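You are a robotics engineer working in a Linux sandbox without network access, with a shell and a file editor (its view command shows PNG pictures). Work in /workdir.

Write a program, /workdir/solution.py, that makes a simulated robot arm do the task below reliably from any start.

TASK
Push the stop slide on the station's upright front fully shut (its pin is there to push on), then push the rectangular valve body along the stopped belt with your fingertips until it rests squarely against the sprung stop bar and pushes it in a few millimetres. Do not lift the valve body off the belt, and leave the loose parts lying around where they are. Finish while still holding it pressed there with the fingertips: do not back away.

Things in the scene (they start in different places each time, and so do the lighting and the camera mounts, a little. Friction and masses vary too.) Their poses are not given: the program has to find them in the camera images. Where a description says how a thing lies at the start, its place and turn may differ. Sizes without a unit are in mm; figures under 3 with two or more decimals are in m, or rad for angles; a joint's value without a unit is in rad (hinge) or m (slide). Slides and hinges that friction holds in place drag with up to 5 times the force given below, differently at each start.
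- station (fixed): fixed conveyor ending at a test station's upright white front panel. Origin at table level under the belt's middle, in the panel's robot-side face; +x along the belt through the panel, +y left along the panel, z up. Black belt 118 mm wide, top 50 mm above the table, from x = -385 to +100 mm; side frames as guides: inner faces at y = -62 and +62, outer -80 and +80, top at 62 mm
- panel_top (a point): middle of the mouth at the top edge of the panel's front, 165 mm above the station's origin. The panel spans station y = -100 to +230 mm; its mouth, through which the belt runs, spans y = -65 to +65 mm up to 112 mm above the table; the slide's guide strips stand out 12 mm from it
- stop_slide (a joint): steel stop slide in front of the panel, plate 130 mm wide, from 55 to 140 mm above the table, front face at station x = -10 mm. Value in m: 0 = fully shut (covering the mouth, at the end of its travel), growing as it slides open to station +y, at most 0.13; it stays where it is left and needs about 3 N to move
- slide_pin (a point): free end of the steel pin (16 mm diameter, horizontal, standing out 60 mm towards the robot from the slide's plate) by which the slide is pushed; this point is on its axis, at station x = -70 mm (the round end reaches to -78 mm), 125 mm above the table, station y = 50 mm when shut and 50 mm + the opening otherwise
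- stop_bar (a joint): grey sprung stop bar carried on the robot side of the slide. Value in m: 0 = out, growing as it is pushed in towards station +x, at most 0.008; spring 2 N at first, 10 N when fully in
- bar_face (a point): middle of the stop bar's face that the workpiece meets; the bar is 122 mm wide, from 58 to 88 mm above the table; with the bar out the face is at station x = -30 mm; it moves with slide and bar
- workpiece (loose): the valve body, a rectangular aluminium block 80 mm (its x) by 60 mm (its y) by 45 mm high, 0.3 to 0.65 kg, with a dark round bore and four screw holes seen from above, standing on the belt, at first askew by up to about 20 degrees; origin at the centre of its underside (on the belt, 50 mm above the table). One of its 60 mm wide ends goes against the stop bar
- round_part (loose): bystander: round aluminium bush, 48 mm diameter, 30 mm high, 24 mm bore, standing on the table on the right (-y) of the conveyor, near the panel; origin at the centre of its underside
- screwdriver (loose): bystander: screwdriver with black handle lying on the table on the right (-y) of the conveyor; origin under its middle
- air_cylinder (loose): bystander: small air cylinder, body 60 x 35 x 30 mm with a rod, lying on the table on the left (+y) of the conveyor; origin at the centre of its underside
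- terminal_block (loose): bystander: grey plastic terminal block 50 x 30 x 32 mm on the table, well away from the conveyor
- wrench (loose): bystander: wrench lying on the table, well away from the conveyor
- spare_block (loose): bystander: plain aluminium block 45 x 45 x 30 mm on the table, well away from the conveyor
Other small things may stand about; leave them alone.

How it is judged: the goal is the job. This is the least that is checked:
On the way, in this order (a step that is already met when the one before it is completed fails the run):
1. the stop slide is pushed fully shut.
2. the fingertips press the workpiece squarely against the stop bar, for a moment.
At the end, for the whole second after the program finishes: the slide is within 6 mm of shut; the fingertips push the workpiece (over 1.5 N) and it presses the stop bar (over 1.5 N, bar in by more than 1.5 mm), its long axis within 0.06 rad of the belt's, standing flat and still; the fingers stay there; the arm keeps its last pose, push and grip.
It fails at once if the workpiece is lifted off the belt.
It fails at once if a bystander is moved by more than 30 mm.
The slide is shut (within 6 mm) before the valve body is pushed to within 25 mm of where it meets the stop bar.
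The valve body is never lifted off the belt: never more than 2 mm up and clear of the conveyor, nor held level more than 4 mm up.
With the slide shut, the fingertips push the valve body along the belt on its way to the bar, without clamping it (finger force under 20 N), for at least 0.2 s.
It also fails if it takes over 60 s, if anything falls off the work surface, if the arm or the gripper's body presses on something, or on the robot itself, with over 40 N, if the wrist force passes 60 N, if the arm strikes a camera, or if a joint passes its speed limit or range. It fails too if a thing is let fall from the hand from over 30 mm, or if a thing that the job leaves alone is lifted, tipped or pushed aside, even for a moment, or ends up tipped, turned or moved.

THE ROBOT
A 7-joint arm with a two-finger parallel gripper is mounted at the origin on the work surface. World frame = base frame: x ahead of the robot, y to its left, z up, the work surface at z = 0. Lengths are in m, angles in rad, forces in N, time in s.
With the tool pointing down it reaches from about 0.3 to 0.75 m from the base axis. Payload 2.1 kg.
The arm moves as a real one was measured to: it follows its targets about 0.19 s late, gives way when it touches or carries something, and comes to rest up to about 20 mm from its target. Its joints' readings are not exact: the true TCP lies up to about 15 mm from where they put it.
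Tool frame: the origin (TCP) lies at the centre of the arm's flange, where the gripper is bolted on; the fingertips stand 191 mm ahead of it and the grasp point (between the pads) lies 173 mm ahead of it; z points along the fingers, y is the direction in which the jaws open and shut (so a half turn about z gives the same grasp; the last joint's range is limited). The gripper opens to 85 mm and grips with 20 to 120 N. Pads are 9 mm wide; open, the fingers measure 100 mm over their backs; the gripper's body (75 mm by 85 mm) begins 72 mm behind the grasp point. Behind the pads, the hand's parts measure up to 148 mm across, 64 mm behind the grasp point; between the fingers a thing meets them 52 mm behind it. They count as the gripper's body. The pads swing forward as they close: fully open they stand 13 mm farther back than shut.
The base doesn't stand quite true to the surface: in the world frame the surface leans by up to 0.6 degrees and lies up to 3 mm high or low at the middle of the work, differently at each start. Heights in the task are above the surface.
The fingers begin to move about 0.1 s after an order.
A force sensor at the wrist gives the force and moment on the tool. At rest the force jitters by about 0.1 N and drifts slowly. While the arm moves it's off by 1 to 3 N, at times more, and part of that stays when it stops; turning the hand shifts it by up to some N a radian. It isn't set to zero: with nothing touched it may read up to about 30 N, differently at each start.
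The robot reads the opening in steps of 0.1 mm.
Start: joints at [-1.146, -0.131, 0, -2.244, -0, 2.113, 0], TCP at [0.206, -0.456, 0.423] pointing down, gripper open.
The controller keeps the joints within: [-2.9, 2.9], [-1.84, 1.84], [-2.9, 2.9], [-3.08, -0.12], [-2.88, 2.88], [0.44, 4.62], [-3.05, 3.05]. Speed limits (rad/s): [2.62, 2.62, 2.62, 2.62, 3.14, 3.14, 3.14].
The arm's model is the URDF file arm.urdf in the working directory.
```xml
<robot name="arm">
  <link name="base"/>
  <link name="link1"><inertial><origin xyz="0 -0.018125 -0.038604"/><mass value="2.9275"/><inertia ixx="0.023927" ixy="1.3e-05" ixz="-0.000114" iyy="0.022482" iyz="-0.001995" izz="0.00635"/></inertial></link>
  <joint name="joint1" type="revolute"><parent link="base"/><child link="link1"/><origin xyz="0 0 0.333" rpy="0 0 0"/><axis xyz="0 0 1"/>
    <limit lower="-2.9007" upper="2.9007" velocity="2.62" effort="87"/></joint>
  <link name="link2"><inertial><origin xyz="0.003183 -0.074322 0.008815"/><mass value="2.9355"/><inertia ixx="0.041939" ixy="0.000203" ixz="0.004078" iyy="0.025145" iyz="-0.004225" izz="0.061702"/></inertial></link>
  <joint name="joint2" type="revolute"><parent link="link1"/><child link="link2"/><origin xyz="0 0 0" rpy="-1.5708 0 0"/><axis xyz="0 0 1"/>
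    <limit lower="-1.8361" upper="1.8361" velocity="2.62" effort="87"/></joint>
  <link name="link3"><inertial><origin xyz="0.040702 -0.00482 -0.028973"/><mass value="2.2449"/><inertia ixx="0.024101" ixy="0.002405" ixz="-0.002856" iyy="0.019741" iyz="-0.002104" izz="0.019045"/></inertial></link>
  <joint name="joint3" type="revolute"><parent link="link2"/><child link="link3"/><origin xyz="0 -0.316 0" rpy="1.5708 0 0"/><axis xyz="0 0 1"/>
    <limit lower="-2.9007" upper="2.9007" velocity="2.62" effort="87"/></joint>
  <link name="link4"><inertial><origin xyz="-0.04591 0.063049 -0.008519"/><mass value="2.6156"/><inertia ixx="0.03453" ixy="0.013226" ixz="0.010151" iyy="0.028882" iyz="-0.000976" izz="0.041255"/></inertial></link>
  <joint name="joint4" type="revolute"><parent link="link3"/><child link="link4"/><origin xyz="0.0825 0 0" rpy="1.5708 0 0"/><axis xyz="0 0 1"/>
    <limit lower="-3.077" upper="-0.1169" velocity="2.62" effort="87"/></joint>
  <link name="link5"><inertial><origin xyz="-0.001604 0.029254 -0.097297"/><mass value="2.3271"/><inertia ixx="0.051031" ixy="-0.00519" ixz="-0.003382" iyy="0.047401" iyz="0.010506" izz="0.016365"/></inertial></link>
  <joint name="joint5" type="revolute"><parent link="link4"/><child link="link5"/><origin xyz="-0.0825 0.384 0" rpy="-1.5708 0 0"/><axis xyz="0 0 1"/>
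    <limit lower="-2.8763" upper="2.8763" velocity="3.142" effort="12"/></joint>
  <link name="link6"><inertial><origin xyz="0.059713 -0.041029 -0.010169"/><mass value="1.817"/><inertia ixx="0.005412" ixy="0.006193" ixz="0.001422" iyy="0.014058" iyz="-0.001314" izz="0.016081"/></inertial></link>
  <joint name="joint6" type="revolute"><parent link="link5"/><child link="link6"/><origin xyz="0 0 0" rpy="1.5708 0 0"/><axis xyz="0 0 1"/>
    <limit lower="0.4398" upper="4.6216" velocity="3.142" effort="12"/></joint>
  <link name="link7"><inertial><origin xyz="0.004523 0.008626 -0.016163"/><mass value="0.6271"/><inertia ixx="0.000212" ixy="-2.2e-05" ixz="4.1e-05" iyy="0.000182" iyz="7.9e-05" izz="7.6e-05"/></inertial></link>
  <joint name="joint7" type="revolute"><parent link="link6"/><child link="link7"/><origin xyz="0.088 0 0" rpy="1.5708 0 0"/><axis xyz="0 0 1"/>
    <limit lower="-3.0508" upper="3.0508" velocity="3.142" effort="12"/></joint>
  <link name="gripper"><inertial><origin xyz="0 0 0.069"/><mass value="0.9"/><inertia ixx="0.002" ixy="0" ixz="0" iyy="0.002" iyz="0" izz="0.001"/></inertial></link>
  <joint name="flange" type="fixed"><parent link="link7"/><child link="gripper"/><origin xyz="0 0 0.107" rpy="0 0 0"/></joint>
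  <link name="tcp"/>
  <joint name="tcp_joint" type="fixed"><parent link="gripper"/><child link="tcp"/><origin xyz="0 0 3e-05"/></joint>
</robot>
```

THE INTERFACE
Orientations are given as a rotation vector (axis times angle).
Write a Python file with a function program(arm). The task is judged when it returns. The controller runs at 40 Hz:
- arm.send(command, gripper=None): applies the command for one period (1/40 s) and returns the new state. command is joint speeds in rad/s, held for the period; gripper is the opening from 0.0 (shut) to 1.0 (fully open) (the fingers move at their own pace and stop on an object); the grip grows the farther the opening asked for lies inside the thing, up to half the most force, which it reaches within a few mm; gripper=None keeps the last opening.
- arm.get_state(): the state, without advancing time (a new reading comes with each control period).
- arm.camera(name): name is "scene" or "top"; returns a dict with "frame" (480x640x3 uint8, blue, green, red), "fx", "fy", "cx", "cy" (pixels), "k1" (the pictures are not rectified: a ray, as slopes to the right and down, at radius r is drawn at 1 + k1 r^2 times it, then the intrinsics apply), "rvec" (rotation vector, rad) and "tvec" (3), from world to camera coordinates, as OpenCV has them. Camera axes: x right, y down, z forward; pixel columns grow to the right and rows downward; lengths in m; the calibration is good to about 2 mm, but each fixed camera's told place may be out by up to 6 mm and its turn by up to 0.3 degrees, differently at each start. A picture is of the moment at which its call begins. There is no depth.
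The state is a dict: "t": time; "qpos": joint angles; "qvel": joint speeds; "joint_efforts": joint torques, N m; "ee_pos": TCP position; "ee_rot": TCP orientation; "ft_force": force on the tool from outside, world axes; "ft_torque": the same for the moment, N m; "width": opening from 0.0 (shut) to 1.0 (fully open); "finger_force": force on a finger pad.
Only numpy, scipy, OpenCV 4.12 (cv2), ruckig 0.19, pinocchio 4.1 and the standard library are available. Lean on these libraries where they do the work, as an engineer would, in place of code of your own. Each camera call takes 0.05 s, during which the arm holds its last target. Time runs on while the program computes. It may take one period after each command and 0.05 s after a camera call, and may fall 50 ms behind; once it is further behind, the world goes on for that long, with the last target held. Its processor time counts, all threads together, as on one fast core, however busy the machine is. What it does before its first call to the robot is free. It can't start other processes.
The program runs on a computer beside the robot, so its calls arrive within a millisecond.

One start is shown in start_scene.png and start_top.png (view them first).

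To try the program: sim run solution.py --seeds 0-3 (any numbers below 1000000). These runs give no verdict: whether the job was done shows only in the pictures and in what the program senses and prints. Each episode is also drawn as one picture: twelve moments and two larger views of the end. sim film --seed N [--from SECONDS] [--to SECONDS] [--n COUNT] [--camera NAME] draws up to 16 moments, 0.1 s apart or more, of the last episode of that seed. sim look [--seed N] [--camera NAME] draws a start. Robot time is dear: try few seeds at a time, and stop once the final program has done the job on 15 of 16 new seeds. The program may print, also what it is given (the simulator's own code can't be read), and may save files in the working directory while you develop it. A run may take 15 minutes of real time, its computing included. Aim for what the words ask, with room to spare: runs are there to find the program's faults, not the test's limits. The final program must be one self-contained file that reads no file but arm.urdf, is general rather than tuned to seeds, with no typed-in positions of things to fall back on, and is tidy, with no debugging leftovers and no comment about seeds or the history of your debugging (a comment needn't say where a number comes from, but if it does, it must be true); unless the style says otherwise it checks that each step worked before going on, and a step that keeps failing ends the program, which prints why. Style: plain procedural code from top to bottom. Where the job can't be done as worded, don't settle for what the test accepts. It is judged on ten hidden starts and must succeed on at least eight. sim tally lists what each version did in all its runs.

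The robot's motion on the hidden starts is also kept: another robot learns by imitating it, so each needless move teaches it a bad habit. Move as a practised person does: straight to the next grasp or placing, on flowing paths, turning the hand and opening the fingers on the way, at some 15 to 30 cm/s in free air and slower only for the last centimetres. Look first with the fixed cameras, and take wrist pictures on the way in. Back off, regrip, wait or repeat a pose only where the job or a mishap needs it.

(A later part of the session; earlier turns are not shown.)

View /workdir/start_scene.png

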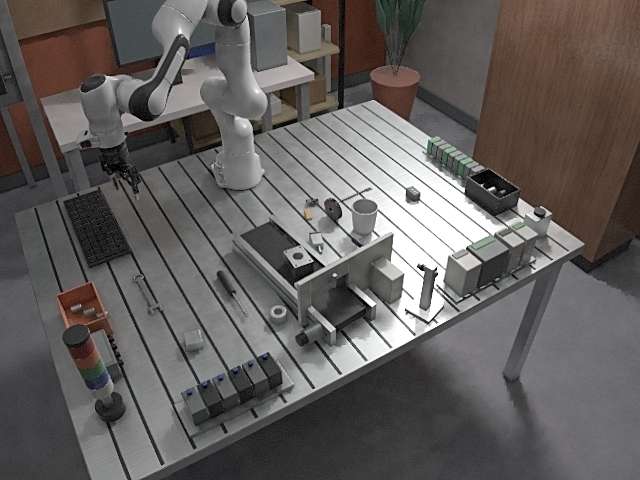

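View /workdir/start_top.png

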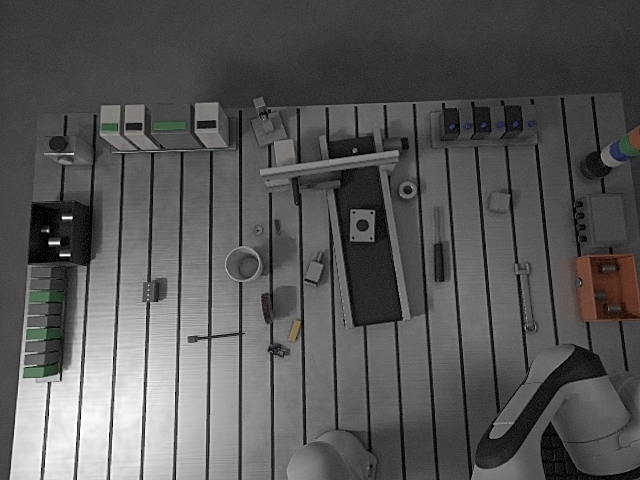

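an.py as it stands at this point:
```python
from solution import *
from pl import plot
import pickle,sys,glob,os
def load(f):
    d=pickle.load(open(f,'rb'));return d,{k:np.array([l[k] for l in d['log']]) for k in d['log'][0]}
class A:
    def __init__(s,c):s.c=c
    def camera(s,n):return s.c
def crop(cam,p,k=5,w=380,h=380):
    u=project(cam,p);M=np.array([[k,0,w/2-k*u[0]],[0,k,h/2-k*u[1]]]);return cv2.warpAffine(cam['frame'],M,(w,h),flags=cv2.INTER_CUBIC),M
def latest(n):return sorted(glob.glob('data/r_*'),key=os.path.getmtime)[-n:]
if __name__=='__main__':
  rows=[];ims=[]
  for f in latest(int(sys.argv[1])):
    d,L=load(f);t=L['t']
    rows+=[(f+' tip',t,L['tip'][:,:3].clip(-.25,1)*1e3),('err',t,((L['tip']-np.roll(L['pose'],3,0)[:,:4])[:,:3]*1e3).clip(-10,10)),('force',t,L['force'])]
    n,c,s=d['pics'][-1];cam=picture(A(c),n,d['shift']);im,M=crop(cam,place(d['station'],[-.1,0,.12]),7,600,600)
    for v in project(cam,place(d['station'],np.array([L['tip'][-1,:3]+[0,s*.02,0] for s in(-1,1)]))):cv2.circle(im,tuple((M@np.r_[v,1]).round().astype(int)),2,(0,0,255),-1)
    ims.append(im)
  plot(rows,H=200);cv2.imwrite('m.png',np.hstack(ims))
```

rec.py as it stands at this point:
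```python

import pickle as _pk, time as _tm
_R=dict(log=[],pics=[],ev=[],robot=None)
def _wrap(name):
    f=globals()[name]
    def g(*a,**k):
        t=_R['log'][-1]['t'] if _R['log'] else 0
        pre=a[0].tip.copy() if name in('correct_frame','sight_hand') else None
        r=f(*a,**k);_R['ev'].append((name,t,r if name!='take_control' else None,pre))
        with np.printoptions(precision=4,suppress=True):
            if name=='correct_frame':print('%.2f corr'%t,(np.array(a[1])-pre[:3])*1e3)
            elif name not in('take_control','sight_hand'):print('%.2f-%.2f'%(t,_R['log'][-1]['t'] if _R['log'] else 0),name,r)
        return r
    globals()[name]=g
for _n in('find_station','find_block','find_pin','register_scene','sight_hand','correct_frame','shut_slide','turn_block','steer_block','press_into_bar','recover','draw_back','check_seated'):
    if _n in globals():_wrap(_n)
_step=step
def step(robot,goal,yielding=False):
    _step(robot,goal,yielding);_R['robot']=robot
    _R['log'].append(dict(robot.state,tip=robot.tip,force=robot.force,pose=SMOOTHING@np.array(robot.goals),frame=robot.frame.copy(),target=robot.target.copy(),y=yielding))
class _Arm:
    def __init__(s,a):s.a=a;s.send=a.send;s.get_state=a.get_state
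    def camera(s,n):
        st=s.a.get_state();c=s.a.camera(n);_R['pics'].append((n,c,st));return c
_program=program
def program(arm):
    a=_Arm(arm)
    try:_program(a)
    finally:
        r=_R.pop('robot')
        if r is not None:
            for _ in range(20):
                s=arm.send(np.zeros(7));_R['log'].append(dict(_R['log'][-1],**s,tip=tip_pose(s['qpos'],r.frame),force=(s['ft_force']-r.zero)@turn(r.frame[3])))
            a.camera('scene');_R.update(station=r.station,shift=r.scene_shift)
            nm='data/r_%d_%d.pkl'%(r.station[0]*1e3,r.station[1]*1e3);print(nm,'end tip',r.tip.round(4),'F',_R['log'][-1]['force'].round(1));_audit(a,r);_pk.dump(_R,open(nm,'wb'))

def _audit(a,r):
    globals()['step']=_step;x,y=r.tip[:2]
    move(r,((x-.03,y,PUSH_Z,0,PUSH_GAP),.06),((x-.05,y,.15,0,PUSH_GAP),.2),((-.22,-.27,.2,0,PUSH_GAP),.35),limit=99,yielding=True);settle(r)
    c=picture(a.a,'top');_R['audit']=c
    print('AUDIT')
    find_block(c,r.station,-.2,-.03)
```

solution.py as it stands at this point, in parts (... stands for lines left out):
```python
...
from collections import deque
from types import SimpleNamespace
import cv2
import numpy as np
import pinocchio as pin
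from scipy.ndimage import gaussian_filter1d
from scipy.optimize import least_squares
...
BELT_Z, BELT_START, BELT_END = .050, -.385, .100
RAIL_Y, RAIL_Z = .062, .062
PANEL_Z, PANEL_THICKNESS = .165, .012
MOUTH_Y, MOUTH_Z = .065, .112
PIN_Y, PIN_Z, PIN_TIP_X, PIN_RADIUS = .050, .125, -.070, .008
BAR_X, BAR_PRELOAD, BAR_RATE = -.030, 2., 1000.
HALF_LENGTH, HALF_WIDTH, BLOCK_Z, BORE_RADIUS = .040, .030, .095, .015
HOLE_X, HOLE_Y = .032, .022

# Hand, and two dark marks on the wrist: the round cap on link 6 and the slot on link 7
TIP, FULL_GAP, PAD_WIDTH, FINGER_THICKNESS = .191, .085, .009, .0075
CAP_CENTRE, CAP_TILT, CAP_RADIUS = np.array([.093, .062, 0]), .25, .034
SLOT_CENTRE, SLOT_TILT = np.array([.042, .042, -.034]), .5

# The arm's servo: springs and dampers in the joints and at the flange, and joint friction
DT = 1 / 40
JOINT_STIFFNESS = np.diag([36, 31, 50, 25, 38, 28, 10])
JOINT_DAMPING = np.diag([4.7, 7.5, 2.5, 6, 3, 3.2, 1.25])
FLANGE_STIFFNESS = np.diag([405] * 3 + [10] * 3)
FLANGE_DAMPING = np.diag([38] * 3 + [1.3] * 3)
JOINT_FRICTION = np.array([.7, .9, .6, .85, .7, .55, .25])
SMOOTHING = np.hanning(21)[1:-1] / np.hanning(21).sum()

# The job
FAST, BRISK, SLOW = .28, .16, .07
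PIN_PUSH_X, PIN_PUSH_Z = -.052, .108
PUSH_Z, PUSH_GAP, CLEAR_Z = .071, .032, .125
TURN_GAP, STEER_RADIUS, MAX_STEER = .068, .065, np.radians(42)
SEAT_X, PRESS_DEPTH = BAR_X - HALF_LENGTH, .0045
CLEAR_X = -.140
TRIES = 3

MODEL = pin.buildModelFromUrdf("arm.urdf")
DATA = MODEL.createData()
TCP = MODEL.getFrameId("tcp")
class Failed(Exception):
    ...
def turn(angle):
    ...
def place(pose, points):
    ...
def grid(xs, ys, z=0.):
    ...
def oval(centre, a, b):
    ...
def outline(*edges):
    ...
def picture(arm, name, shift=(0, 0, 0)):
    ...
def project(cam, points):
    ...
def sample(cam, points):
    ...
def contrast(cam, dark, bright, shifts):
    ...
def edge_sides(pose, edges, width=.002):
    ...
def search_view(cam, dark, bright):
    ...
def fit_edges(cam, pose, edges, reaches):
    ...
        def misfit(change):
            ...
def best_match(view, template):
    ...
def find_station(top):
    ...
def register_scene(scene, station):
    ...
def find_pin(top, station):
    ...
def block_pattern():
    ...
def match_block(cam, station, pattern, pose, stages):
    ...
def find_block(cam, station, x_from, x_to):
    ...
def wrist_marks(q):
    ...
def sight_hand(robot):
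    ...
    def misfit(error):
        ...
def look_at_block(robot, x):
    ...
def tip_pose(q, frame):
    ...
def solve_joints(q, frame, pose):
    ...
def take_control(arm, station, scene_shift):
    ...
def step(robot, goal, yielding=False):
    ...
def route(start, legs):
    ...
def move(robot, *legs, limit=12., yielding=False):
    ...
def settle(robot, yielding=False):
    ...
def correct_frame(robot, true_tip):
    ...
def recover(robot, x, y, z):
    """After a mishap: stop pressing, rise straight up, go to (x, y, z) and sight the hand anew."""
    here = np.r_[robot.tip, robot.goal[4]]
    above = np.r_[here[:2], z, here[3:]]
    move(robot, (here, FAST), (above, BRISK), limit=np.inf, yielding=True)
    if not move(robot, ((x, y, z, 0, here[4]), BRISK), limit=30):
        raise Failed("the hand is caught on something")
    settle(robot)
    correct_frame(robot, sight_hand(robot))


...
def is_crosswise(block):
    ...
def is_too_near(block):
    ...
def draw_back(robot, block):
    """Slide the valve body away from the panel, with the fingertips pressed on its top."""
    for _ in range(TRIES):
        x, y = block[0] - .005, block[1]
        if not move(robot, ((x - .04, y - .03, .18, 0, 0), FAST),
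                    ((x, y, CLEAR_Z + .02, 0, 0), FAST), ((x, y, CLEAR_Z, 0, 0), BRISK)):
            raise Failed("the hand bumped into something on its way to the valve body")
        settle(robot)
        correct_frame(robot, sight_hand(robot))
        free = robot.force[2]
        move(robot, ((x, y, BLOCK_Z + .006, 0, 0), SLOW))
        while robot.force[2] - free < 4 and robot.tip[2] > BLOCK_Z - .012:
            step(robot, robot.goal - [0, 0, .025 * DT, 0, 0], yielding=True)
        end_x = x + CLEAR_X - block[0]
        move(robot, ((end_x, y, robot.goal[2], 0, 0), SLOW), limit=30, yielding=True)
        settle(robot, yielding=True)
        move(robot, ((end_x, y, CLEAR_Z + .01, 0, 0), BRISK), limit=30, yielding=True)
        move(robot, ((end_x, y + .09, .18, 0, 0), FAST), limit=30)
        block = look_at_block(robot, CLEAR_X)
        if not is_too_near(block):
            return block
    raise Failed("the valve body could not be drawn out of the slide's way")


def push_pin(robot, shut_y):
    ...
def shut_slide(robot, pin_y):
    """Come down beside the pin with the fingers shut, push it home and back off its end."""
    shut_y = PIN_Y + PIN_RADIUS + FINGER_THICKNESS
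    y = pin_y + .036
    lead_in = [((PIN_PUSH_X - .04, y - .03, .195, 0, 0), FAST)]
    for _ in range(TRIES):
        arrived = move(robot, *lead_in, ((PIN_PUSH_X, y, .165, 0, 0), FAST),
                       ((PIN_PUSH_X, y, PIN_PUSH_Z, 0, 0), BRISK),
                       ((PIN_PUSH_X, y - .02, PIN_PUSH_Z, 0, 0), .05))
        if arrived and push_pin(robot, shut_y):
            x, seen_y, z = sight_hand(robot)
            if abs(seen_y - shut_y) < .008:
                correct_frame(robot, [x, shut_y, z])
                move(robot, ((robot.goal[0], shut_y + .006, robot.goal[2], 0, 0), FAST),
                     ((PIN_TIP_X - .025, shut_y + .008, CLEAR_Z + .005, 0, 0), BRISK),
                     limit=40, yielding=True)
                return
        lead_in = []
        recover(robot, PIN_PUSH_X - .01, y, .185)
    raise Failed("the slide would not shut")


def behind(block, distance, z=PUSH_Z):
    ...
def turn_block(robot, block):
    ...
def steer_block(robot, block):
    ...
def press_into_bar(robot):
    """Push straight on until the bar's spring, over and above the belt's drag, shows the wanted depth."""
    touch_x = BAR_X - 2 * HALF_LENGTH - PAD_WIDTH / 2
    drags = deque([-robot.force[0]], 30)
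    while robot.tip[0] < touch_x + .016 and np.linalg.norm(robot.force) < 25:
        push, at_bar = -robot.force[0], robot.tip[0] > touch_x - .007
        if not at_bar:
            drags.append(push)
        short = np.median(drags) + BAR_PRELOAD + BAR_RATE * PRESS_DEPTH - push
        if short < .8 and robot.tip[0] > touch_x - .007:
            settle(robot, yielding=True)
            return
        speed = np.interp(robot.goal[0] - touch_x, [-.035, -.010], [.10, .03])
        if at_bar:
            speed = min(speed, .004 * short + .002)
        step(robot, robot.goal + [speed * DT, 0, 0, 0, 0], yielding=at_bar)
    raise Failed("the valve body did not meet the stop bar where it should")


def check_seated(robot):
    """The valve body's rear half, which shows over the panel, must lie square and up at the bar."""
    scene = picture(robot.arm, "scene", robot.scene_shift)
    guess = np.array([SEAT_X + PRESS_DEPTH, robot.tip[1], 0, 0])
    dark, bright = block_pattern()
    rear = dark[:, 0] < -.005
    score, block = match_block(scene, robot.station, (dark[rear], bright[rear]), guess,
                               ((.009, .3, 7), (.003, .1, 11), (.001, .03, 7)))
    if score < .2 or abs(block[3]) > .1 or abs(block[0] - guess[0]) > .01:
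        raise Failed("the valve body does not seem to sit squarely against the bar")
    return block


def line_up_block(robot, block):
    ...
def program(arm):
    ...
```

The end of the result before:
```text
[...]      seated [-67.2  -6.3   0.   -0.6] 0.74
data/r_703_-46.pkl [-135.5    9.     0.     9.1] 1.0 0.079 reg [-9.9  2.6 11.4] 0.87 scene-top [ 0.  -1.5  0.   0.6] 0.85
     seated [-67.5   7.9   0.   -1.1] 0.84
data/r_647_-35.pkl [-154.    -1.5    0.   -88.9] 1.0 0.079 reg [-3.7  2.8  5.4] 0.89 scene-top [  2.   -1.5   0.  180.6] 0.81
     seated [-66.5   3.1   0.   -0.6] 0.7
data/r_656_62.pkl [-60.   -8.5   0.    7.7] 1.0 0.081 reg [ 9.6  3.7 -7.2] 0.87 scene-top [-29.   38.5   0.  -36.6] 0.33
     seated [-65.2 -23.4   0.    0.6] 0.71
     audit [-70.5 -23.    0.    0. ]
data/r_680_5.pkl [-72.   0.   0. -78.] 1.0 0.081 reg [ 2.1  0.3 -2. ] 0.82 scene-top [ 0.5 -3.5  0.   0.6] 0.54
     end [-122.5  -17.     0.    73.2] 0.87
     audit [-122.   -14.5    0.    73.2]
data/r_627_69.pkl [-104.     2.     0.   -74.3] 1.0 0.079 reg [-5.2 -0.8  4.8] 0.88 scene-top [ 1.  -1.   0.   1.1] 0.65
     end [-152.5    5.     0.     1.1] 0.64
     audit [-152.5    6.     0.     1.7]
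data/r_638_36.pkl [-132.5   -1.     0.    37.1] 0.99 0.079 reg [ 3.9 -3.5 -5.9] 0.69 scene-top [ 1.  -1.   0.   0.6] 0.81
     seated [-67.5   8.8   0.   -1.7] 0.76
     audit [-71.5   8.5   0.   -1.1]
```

```bash
cd /workdir; cat > t7.py <<'E'
from an import *
import solution as S
np.set_printoptions(precision=1,suppress=True,linewidth=170)
_s=S.search_view;ls=[]
def sv(*a):
    r=_s(*a);ls.append(round(float(r[1]),2));return r
S.search_view=sv
class B:
    def __init__(s,t,c):s.d=dict(top=t,scene=c)
    def camera(s,n):return s.d[n]
for f in latest(int(sys.argv[1])):
    d,L=load(f);st=d['station'];P=d['pics'];sh=register_scene(picture(A(P[1][1]),'scene'),st);raw=np.array([tip_pose(q,st)[:3] for q in L['qpos']]);o=f
    for i in [i for i in range(2,len(P)) if P[i][0]=='top']:
        s=P[i][2];tip=sight_hand(SimpleNamespace(arm=B(P[i][1],P[i+1][1]),state=s,scene_shift=sh,station=st));c=tip-tip_pose(s['qpos'],st)[:3]
        o+=' | corr %s sc %s'%(c*1e3,ls[-3:])
        if tip[1]>.05:o+=' pin %.1f (x %.0f z %.0f)'%(tip[1]*1e3-65.5,tip[0]*1e3,tip[2]*1e3)
        else:
            k=np.argmax((L['t']>s['t'])&(L['force'][:,2]>3));o+=' top %.1f'%((raw[k]+c)[2]*1e3-95)
    if L['tip'][-1,0]>-.12:
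        F=-(L['ft_force']@turn(st[3]))[:,0];k0=np.where(L['tip'][:,0]<-.123)[0][-1];base=np.median(F[k0-12:k0+1]);k=np.where(F<base+1.2)[0][-1]
        o+=' bar %.1f depth %.1f dF %.1f dz %.1f'%((raw[k]+c)[0]*1e3+114.5,(raw[-1,0]-raw[k,0])*1e3,F[-10:].mean()-base,(raw[k:,2].max()-raw[k,2])*1e3)
    print(o)
E
python3 t7.py 99
```

```text
data/r_603_148.pkl | corr [-4.5  4.2  0.7] sc [0.94, 0.96, 1.0] pin -0.8 (x -53 z 99) bar -0.1 depth 4.4 dF 6.2 dz 0.2
data/r_703_-46.pkl | corr [ 3.  -1.2 -5.1] sc [0.87, 1.0, 0.99] pin 1.6 (x -44 z 93) bar -0.4 depth 4.1 dF 6.2 dz 0.3
data/r_647_-35.pkl | corr [ 3.3 -0.9 -3.6] sc [0.89, 1.0, 1.0] pin 1.2 (x -44 z 94) bar -1.4 depth 3.9 dF 6.0 dz 0.2
data/r_656_62.pkl | corr [-5.9 -6.  -1.2] sc [0.87, 0.99, 1.0] top 6.3 | corr [-7.2 -6.2 -1.4] sc [1.0, 0.99, 1.0] pin 2.2 (x -51 z 105) bar -0.1 depth 3.8 dF 6.6 dz 0.3
data/r_680_5.pkl | corr [-6.6 -6.  -2.6] sc [0.82, 0.98, 1.0] top 4.3
data/r_627_69.pkl | corr [ 3.6 -1.6 -0.9] sc [0.88, 0.99, 1.0] pin 1.3 (x -47 z 102)
data/r_638_36.pkl | corr [ 0.3  0.  -0.3] sc [0.69, 0.97, 1.0] pin 1.3 (x -51 z 102) bar -0.1 depth 4.4 dF 6.0 dz 0.2
```

```bash
cd /workdir; python3 - <<'E'
s=open('solution.py').read()
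s=s.replace("np.array([.093, .062, 0])","np.array([.093, .066, 0])").replace("np.array([.042, .042, -.034])","np.array([.042, .042, -.038])").replace("-.052, .108","-.052, .112")
s=s.replace('''abs(block[3]) > .1 or abs(block[0] - guess[0]) > .01:
        raise Failed("the valve body does not seem to sit squarely against the bar")
    return block
''','''abs(block[3]) > .06 or abs(block[0] - guess[0]) > .008:
        raise Failed("the valve body does not seem to sit squarely against the bar")
''')
s=s.replace("if short < .8 and robot.tip[0] > touch_x - .007:","if at_bar and short < .7:")
open('solution.py','w').write(s)
s=open('rec.py').read().replace("'check_seated')","'check_seated')").replace("_step=step\n","""_mb=match_block
def match_block(*a):
    r=_mb(*a)
    if len(a[4])==3:print('seated',round(r[0],2),r[1].round(4))
    return r
_step=step
""");open('rec.py','w').write(s)
E
cat solution.py rec.py > dev.py; for s in 165 9 150; do sim run dev.py --seeds $s & done; wait; python3 t7.py 3
```

```text
seed 150: ran (18.65 s, 0.12 s of it while the program computed)
  peaks (forces smoothed over 0.04 s; joint_speed as a share of its limit): {'wrist_N': 9.5, 'joint_speed': 0.39}
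  printed:
    0.00-0.00 find_station [ 0.6569  0.0625  0.     -0.0693]
    0.00-0.00 find_block [-0.06   -0.0085  0.      0.1347]
    0.00-0.00 find_pin 0.16450000000000012
    0.00-0.00 register_scene [ 0.0096  0.0037 -0.0072]
    3.23 corr [-6.4621 -5.4842 -5.1194]
    6.45-6.45 find_block [-0.134  -0.01    0.      0.1247]
    0.00-6.45 draw_back [-0.134  -0.01    0.      0.1247]
    9.65 corr [0.0282 3.1833 0.5704]
    6.45-10.18 shut_slide None
    10.18-11.93 steer_block True
    11.93-14.30 press_into_bar None
    seated 0.69 [-0.0672 -0.0099  0.     -0.01  ]
    14.30-14.30 check_seated None
    Done: the slide is shut and the valve body is held against the stop bar.
    data/r_656_62.pkl end tip [-0.1105 -0.0096  0.0712 -0.0039] F [-7.4 -0.5  1.4]
    AUDIT
    14.85-14.85 find_block [-0.0705 -0.01    0.      0.    ]
seed 9: ran (18.32 s, 0.19 s of it while the program computed)
  peaks (forces smoothed over 0.04 s; joint_speed as a share of its limit): {'wrist_N': 10.82, 'joint_speed': 0.58}
  printed:
    0.00-0.00 find_station [0.6276 0.0698 0.     0.1073]
    0.00-0.00 find_block [-0.104   0.002   0.     -1.2966]
    0.00-0.00 find_pin 0.1480000000000001
    0.00-0.00 register_scene [-0.0051 -0.001   0.0047]
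    5.47 corr [ 2.6881 -1.1205 -4.1699]
    0.00-6.02 shut_slide None
    6.02-10.99 turn_block True
    10.99-10.99 find_block [-0.15   0.004  0.     0.04 ]
    10.99-11.44 steer_block True
    11.44-13.89 press_into_bar None
    seated 0.6 [-0.0685  0.0057  0.     -0.01  ]
    13.89-13.89 check_seated None
    Done: the slide is shut and the valve body is held against the stop bar.
    data/r_627_69.pkl end tip [-0.1138  0.0034  0.0705 -0.0027] F [-7.8 -1.2  3.2]
    AUDIT
    14.44-14.44 find_block [-0.0715  0.0055  0.     -0.02  ]
seed 150 drawn, picture: /workdir/pics/film_18_150.png
1 run
seed 9 drawn, picture: /workdir/pics/film_16_9.png
1 run
seed 165: ran (21.82 s, 0.17 s of it while the program computed)
  peaks (forces smoothed over 0.04 s; joint_speed as a share of its limit): {'wrist_N': 12.34, 'joint_speed': 0.58}
  printed:
    0.00-0.00 find_station [0.6807 0.0055 0.     0.173 ]
    0.00-0.00 find_block [-0.072   0.      0.     -1.3614]
    0.00-0.00 find_pin 0.11750000000000008
    0.00-0.00 register_scene [ 0.0021  0.0003 -0.002 ]
    3.08 corr [-7.8901 -6.3051 -6.4224]
    6.22-6.22 find_block [-0.134  -0.0005  0.     -1.3714]
    0.00-6.22 draw_back [-0.134  -0.0005  0.     -1.3714]
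    8.90 corr [0.5562 4.1015 0.3477]
    6.22-9.45 shut_slide None
    9.45-14.35 turn_block True
    14.35-14.35 find_block [-0.143  -0.0015  0.      0.01  ]
    14.35-14.90 steer_block True
    14.90-17.43 press_into_bar None
    seated 0.82 [-0.0672  0.0005  0.      0.03  ]
    17.43-17.43 check_seated None
    Done: the slide is shut and the valve body is held against the stop bar.
    data/r_680_5.pkl end tip [-0.1126 -0.0038  0.071   0.0038] F [-7.2 -1.5  3.4]
    AUDIT
    17.98-17.98 find_block [-0.0705  0.0015  0.      0.    ]
seed 165 drawn, picture: /workdir/pics/film_17_165.png
1 run
data/r_656_62.pkl | corr [-6.5 -5.5 -5.1] sc [0.87, 1.0, 1.0] top 2.8 | corr [-6.4 -6.3 -4.5] sc [1.0, 0.99, 1.0] pin -4.0 (x -50 z 111) bar 0.0 depth 4.0 dF 6.5 dz 0.3
data/r_627_69.pkl | corr [ 2.7 -1.7 -4.2] sc [0.88, 0.99, 1.0] pin -0.5 (x -48 z 104) bar -3.0 depth 3.7 dF 6.5 dz 0.2
data/r_680_5.pkl | corr [-7.9 -6.3 -6.4] sc [0.82, 0.99, 1.0] top 1.1 | corr [-7.3 -6.9 -6.1] sc [1.0, 0.99, 1.0] pin -4.7 (x -47 z 109) bar -2.2 depth 4.1 dF 6.3 dz 0.1
```

```bash
cd /workdir; python3 - <<'E'
s=open('solution.py').read()
s=s.replace("-.052, .112","-.052, .108")
s=s.replace('''            x, seen_y, z = sight_hand(robot)
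            if abs(seen_y - shut_y) < .008:
                correct_frame(robot, [x, shut_y, z])
''','''            correct_frame(robot, sight_hand(robot))
            if -.012 < robot.tip[1] - shut_y < .006:
''')
open('solution.py','w').write(s)
E
cat solution.py rec.py > f1.py; cat >> f1.py <<'E'
_fb=find_block;_n=[0]
def find_block(*a):
    _n[0]+=1;return _fb(*a)+([.03,0,0,0] if _n[0]==1 else 0)
_tc=take_control
def take_control(*a):
    r=_tc(*a);d=np.array([-.036,0,0]);r.frame[:3]+=turn(r.frame[3])@d
    r.goal=r.goal-np.r_[d,0,0];r.goals.extend([r.goal]*19);return r
E
cat solution.py rec.py > f2.py; cat >> f2.py <<'E'
_fb=find_block;_n=[0]
def find_block(*a):
    _n[0]+=1;return _fb(*a)+([-.018,0,0,0] if _n[0]==1 else 0)
E
sim run f1.py --seeds 3 & sim run f2.py --seeds 34; wait; python3 an.py 2
```

View /workdir/p.png

```text
seed 34: ran (18.89 s, 0.19 s of it while the program computed)
  peaks (forces smoothed over 0.04 s; joint_speed as a share of its limit): {'wrist_N': 13.82, 'joint_speed': 0.57}
  printed:
    0.00-0.00 find_station [0.6231 0.0565 0.     0.0621]
    0.00-0.00 find_block [-0.1225  0.0045  0.     -1.5508]
    0.00-0.00 find_pin 0.1380000000000001
    0.00-0.00 register_scene [-0.0273 -0.0135  0.0186]
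    5.18 corr [  4.1992   2.1031 -12.1058]
    7.11 corr [-0.316  -0.8827 -0.7491]
    5.18-7.11 recover None
    9.41 corr [0.4988 1.1836 0.8938]
    0.00-9.88 shut_slide None
    9.88-11.91 turn_block False
    13.78 corr [-1.7361  0.077  -0.3788]
    11.91-13.78 recover None
    Stopped: the valve body is not to be seen on the belt
    data/r_623_56.pkl end tip [-2.175e-01 -2.000e-04  1.393e-01 -8.790e-02] F [ 0.4 -0.1 -0.7]
    AUDIT
    14.43-14.43 find_block [-0.12    0.0045  0.     -1.5408]
seed 34 drawn, picture: /workdir/pics/film_19_34.png
1 run
seed 3: ran (20.83 s, 0.18 s of it while the program computed)
  peaks (forces smoothed over 0.04 s; joint_speed as a share of its limit): {'wrist_N': 29.13, 'joint_speed': 0.35}
  printed:
    0.00-0.00 find_station [ 0.6767 -0.1268  0.      0.0297]
    0.00-0.00 find_block [-0.1705 -0.0015  0.     -0.2394]
    0.00-0.00 find_pin 0.11950000000000006
    0.00-0.00 register_scene [ 0.0015  0.0007 -0.001 ]
    6.71 corr [-37.1266  -4.7874  -5.2757]
    4.96-6.71 recover None
    9.23 corr [-0.6567  1.1027 -0.3178]
    0.00-9.81 shut_slide None
    9.81-11.03 steer_block False
    12.06 corr [-1.1544  0.1304  1.005 ]
    11.03-12.06 recover None
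    12.06-12.06 find_block [-0.1635 -0.005   0.     -0.2394]
    12.06-13.58 steer_block True
    13.58-16.41 press_into_bar None
    seated 0.84 [-0.0648 -0.0074  0.      0.02  ]
    16.41-16.41 check_seated None
    Done: the slide is shut and the valve body is held against the stop bar.
    data/r_676_-126.pkl end tip [-0.1123 -0.0097  0.0717  0.0047] F [-8.  -0.5  2.2]
    AUDIT
    16.96-16.96 find_block [-0.071 -0.006  0.     0.   ]
seed 3 drawn, picture: /workdir/pics/film_20_3.png
1 run
```

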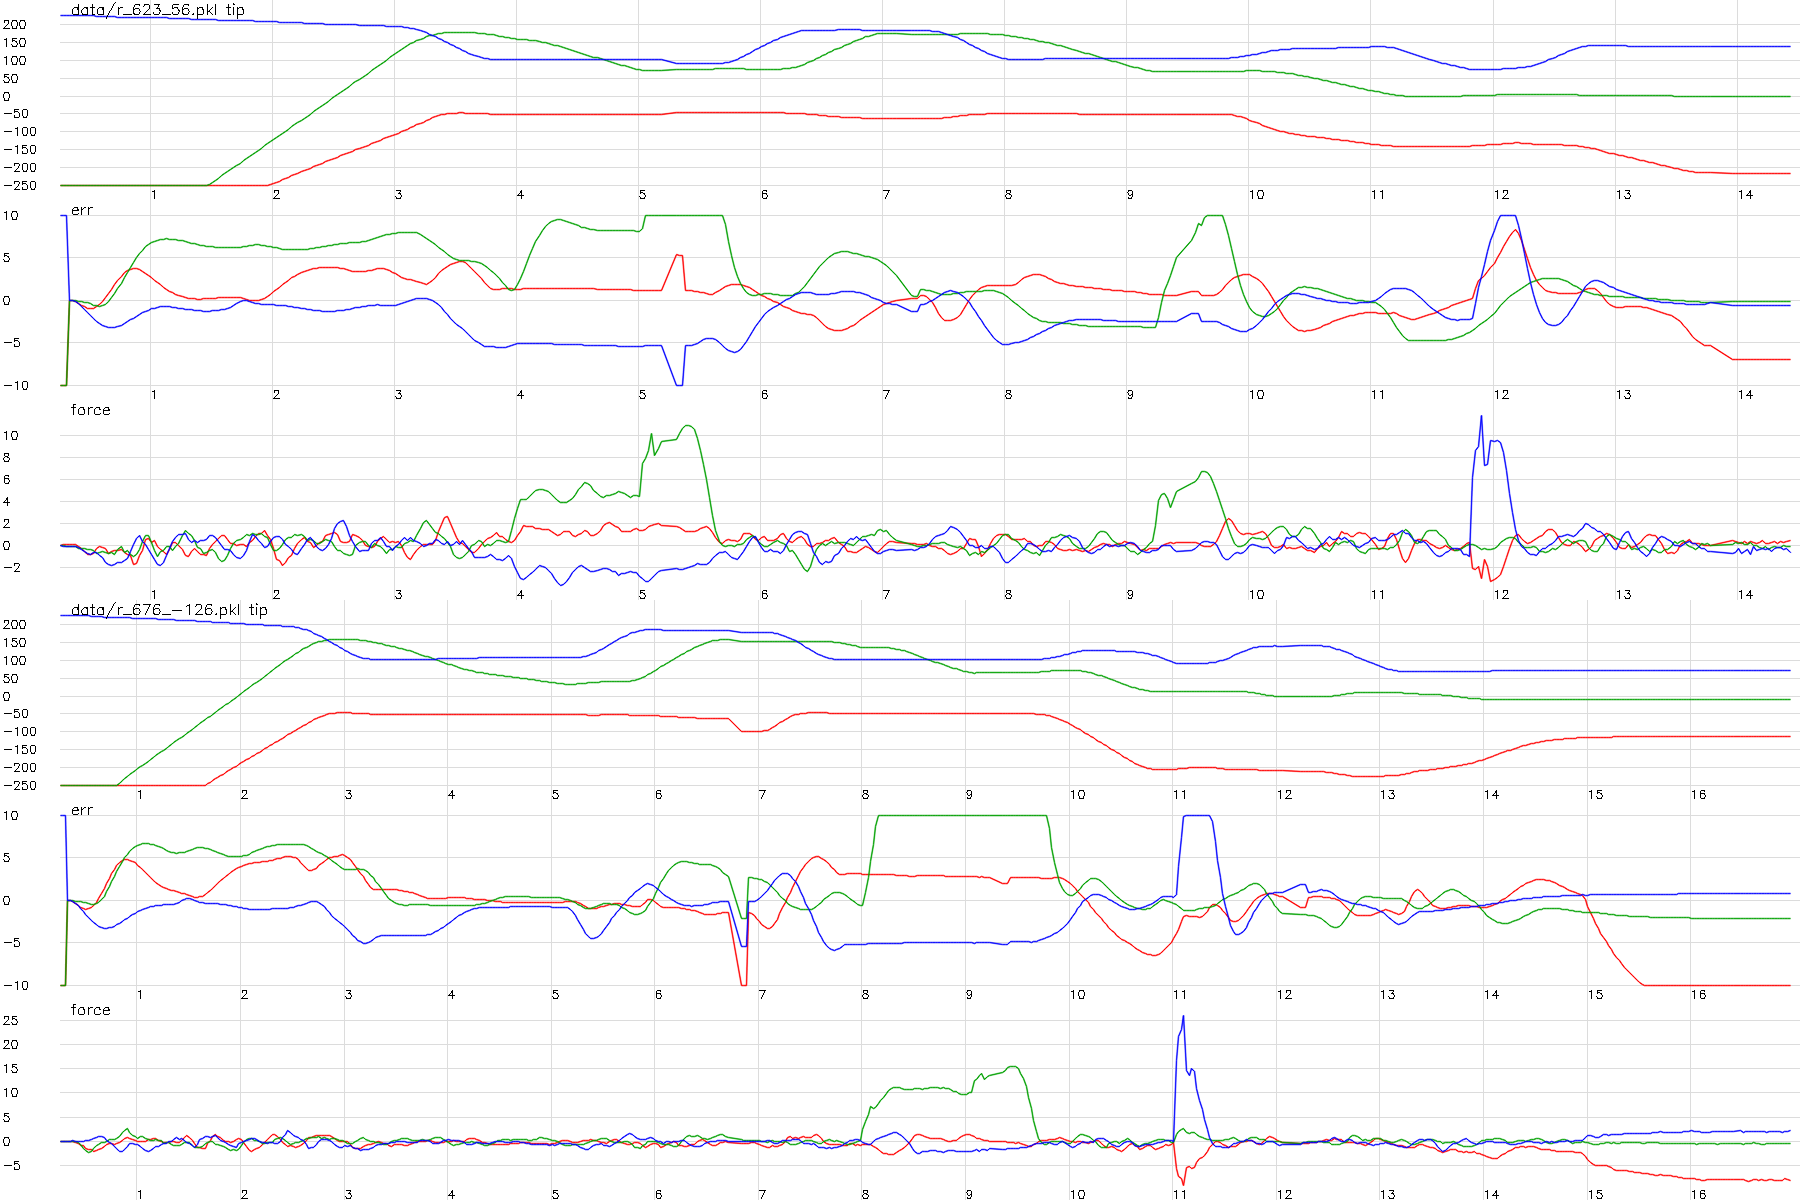

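```bash
cd /workdir; cat > t8.py <<'E'
from an import *
np.set_printoptions(precision=2,suppress=True,linewidth=170)
sets=[(d['top'][0],d['scene'][0]) for d in(pickle.load(open(f,'rb')) for f in sorted(glob.glob('data/g_*'))[4:])]
for f in latest(99):
    d,L=load(f);sets.append((d['pics'][0][1],d['pics'][1][1]))
back=.012
E=[((-.26, -RAIL_Y, RAIL_Z), (-.09, -RAIL_Y, RAIL_Z), (0, -1, 0)),((back, -RAIL_Y, RAIL_Z), (.08, -RAIL_Y, RAIL_Z), (0, -1, 0)),((0, -.095, PANEL_Z), (0, 0, PANEL_Z), (1, 0, 0)),((back, -MOUTH_Y, MOUTH_Z), (back, MOUTH_Y, MOUTH_Z), (0, 0, 1)),((back, -MOUTH_Y, RAIL_Z), (back, -MOUTH_Y, MOUTH_Z), (0, -1, 0))]
ims=[]
for t,s in sets:
    top=picture(A(t),'top');st=find_station(top);b=find_block(top,st,-.345,-.03);sc=picture(A(s),'scene')
    g=np.linspace(-.03,.03,41);G=grid(g,g).reshape(-1,3);sh=G@sc['R'];P=[place(st,place(b,p)) for p in block_pattern()];S=edge_sides(st,outline(*E),.003)
    a,c=contrast(sc,*S,sh),contrast(sc,*P,sh);m=contrast(sc,np.vstack([S[0],P[0]]),np.vstack([S[1],P[1]]),sh);o=[]
    for v in(a,c,m):
        k=v.argmax();o+=[G[k,:2]*1e3,np.array([v[k],v[np.linalg.norm(G-G[k],axis=1)>.009].max()])]
    print(st[:2],*o,np.array([contrast(sc,*edge_sides(st,outline(e),.003),sh[[k]])[0] for e in E]))
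E
python3 t8.py
```

```text
[ 0.71 -0.01] [ 1.5 -6. ] [0.77 0.55] [-1.5 -7.5] [0.83 0.32] [ 0.  -7.5] [0.77 0.31] [0.83 0.97 1.   0.45 0.41]
[0.7  0.04] [-4.5  0. ] [0.96 0.55] [-4.5  0. ] [0.84 0.3 ] [-4.5  0. ] [0.9  0.33] [0.99 1.   0.99 0.88 0.96]
[0.6  0.15] [-3.   7.5] [0.94 0.5 ] [-3.   7.5] [0.64 0.27] [-3.   7.5] [0.78 0.34] [0.98 0.98 0.99 0.82 0.99]
[ 0.7  -0.05] [ -3. -15.] [0.87 0.49] [ -4.5 -15. ] [0.83 0.28] [ -3. -15.] [0.84 0.33] [0.92 0.99 0.99 0.62 0.89]
[ 0.65 -0.04] [ 0.  -7.5] [0.88 0.56] [ 0. -6.] [0.79 0.37] [ 0. -6.] [0.83 0.37] [0.83 0.99 0.99 0.77 0.93]
[0.64 0.04] [-1.5  7.5] [0.69 0.66] [-1.5  9. ] [0.8  0.43] [-1.5  9. ] [0.73 0.35] [0.99 0.99 0.73 0.08 0.34]
[0.66 0.06] [ 7.5 10.5] [0.87 0.64] [ 7.5 10.5] [0.29 0.19] [ 7.5 10.5] [0.55 0.29] [0.98 0.98 0.62 0.83 0.88]
[0.63 0.07] [-3. -6.] [0.88 0.49] [-3. -6.] [0.62 0.29] [-3. -6.] [0.74 0.28] [0.98 0.97 0.66 0.83 0.97]
[0.68 0.01] [1.5 3. ] [0.82 0.74] [-1.5  4.5] [0.54 0.23] [0.  4.5] [0.63 0.4 ] [0.98 0.95 0.38 0.72 0.77]
[0.62 0.06] [-27. -24.] [0.69 0.68] [1.5 0. ] [0.77 0.36] [1.5 0. ] [0.73 0.41] [0.99 0.97 0.71 0.16 0.54]
[ 0.68 -0.13] [1.5 1.5] [0.91 0.63] [0. 3.] [0.85 0.35] [1.5 3. ] [0.84 0.32] [0.96 0.95 0.74 0.74 0.81]
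```

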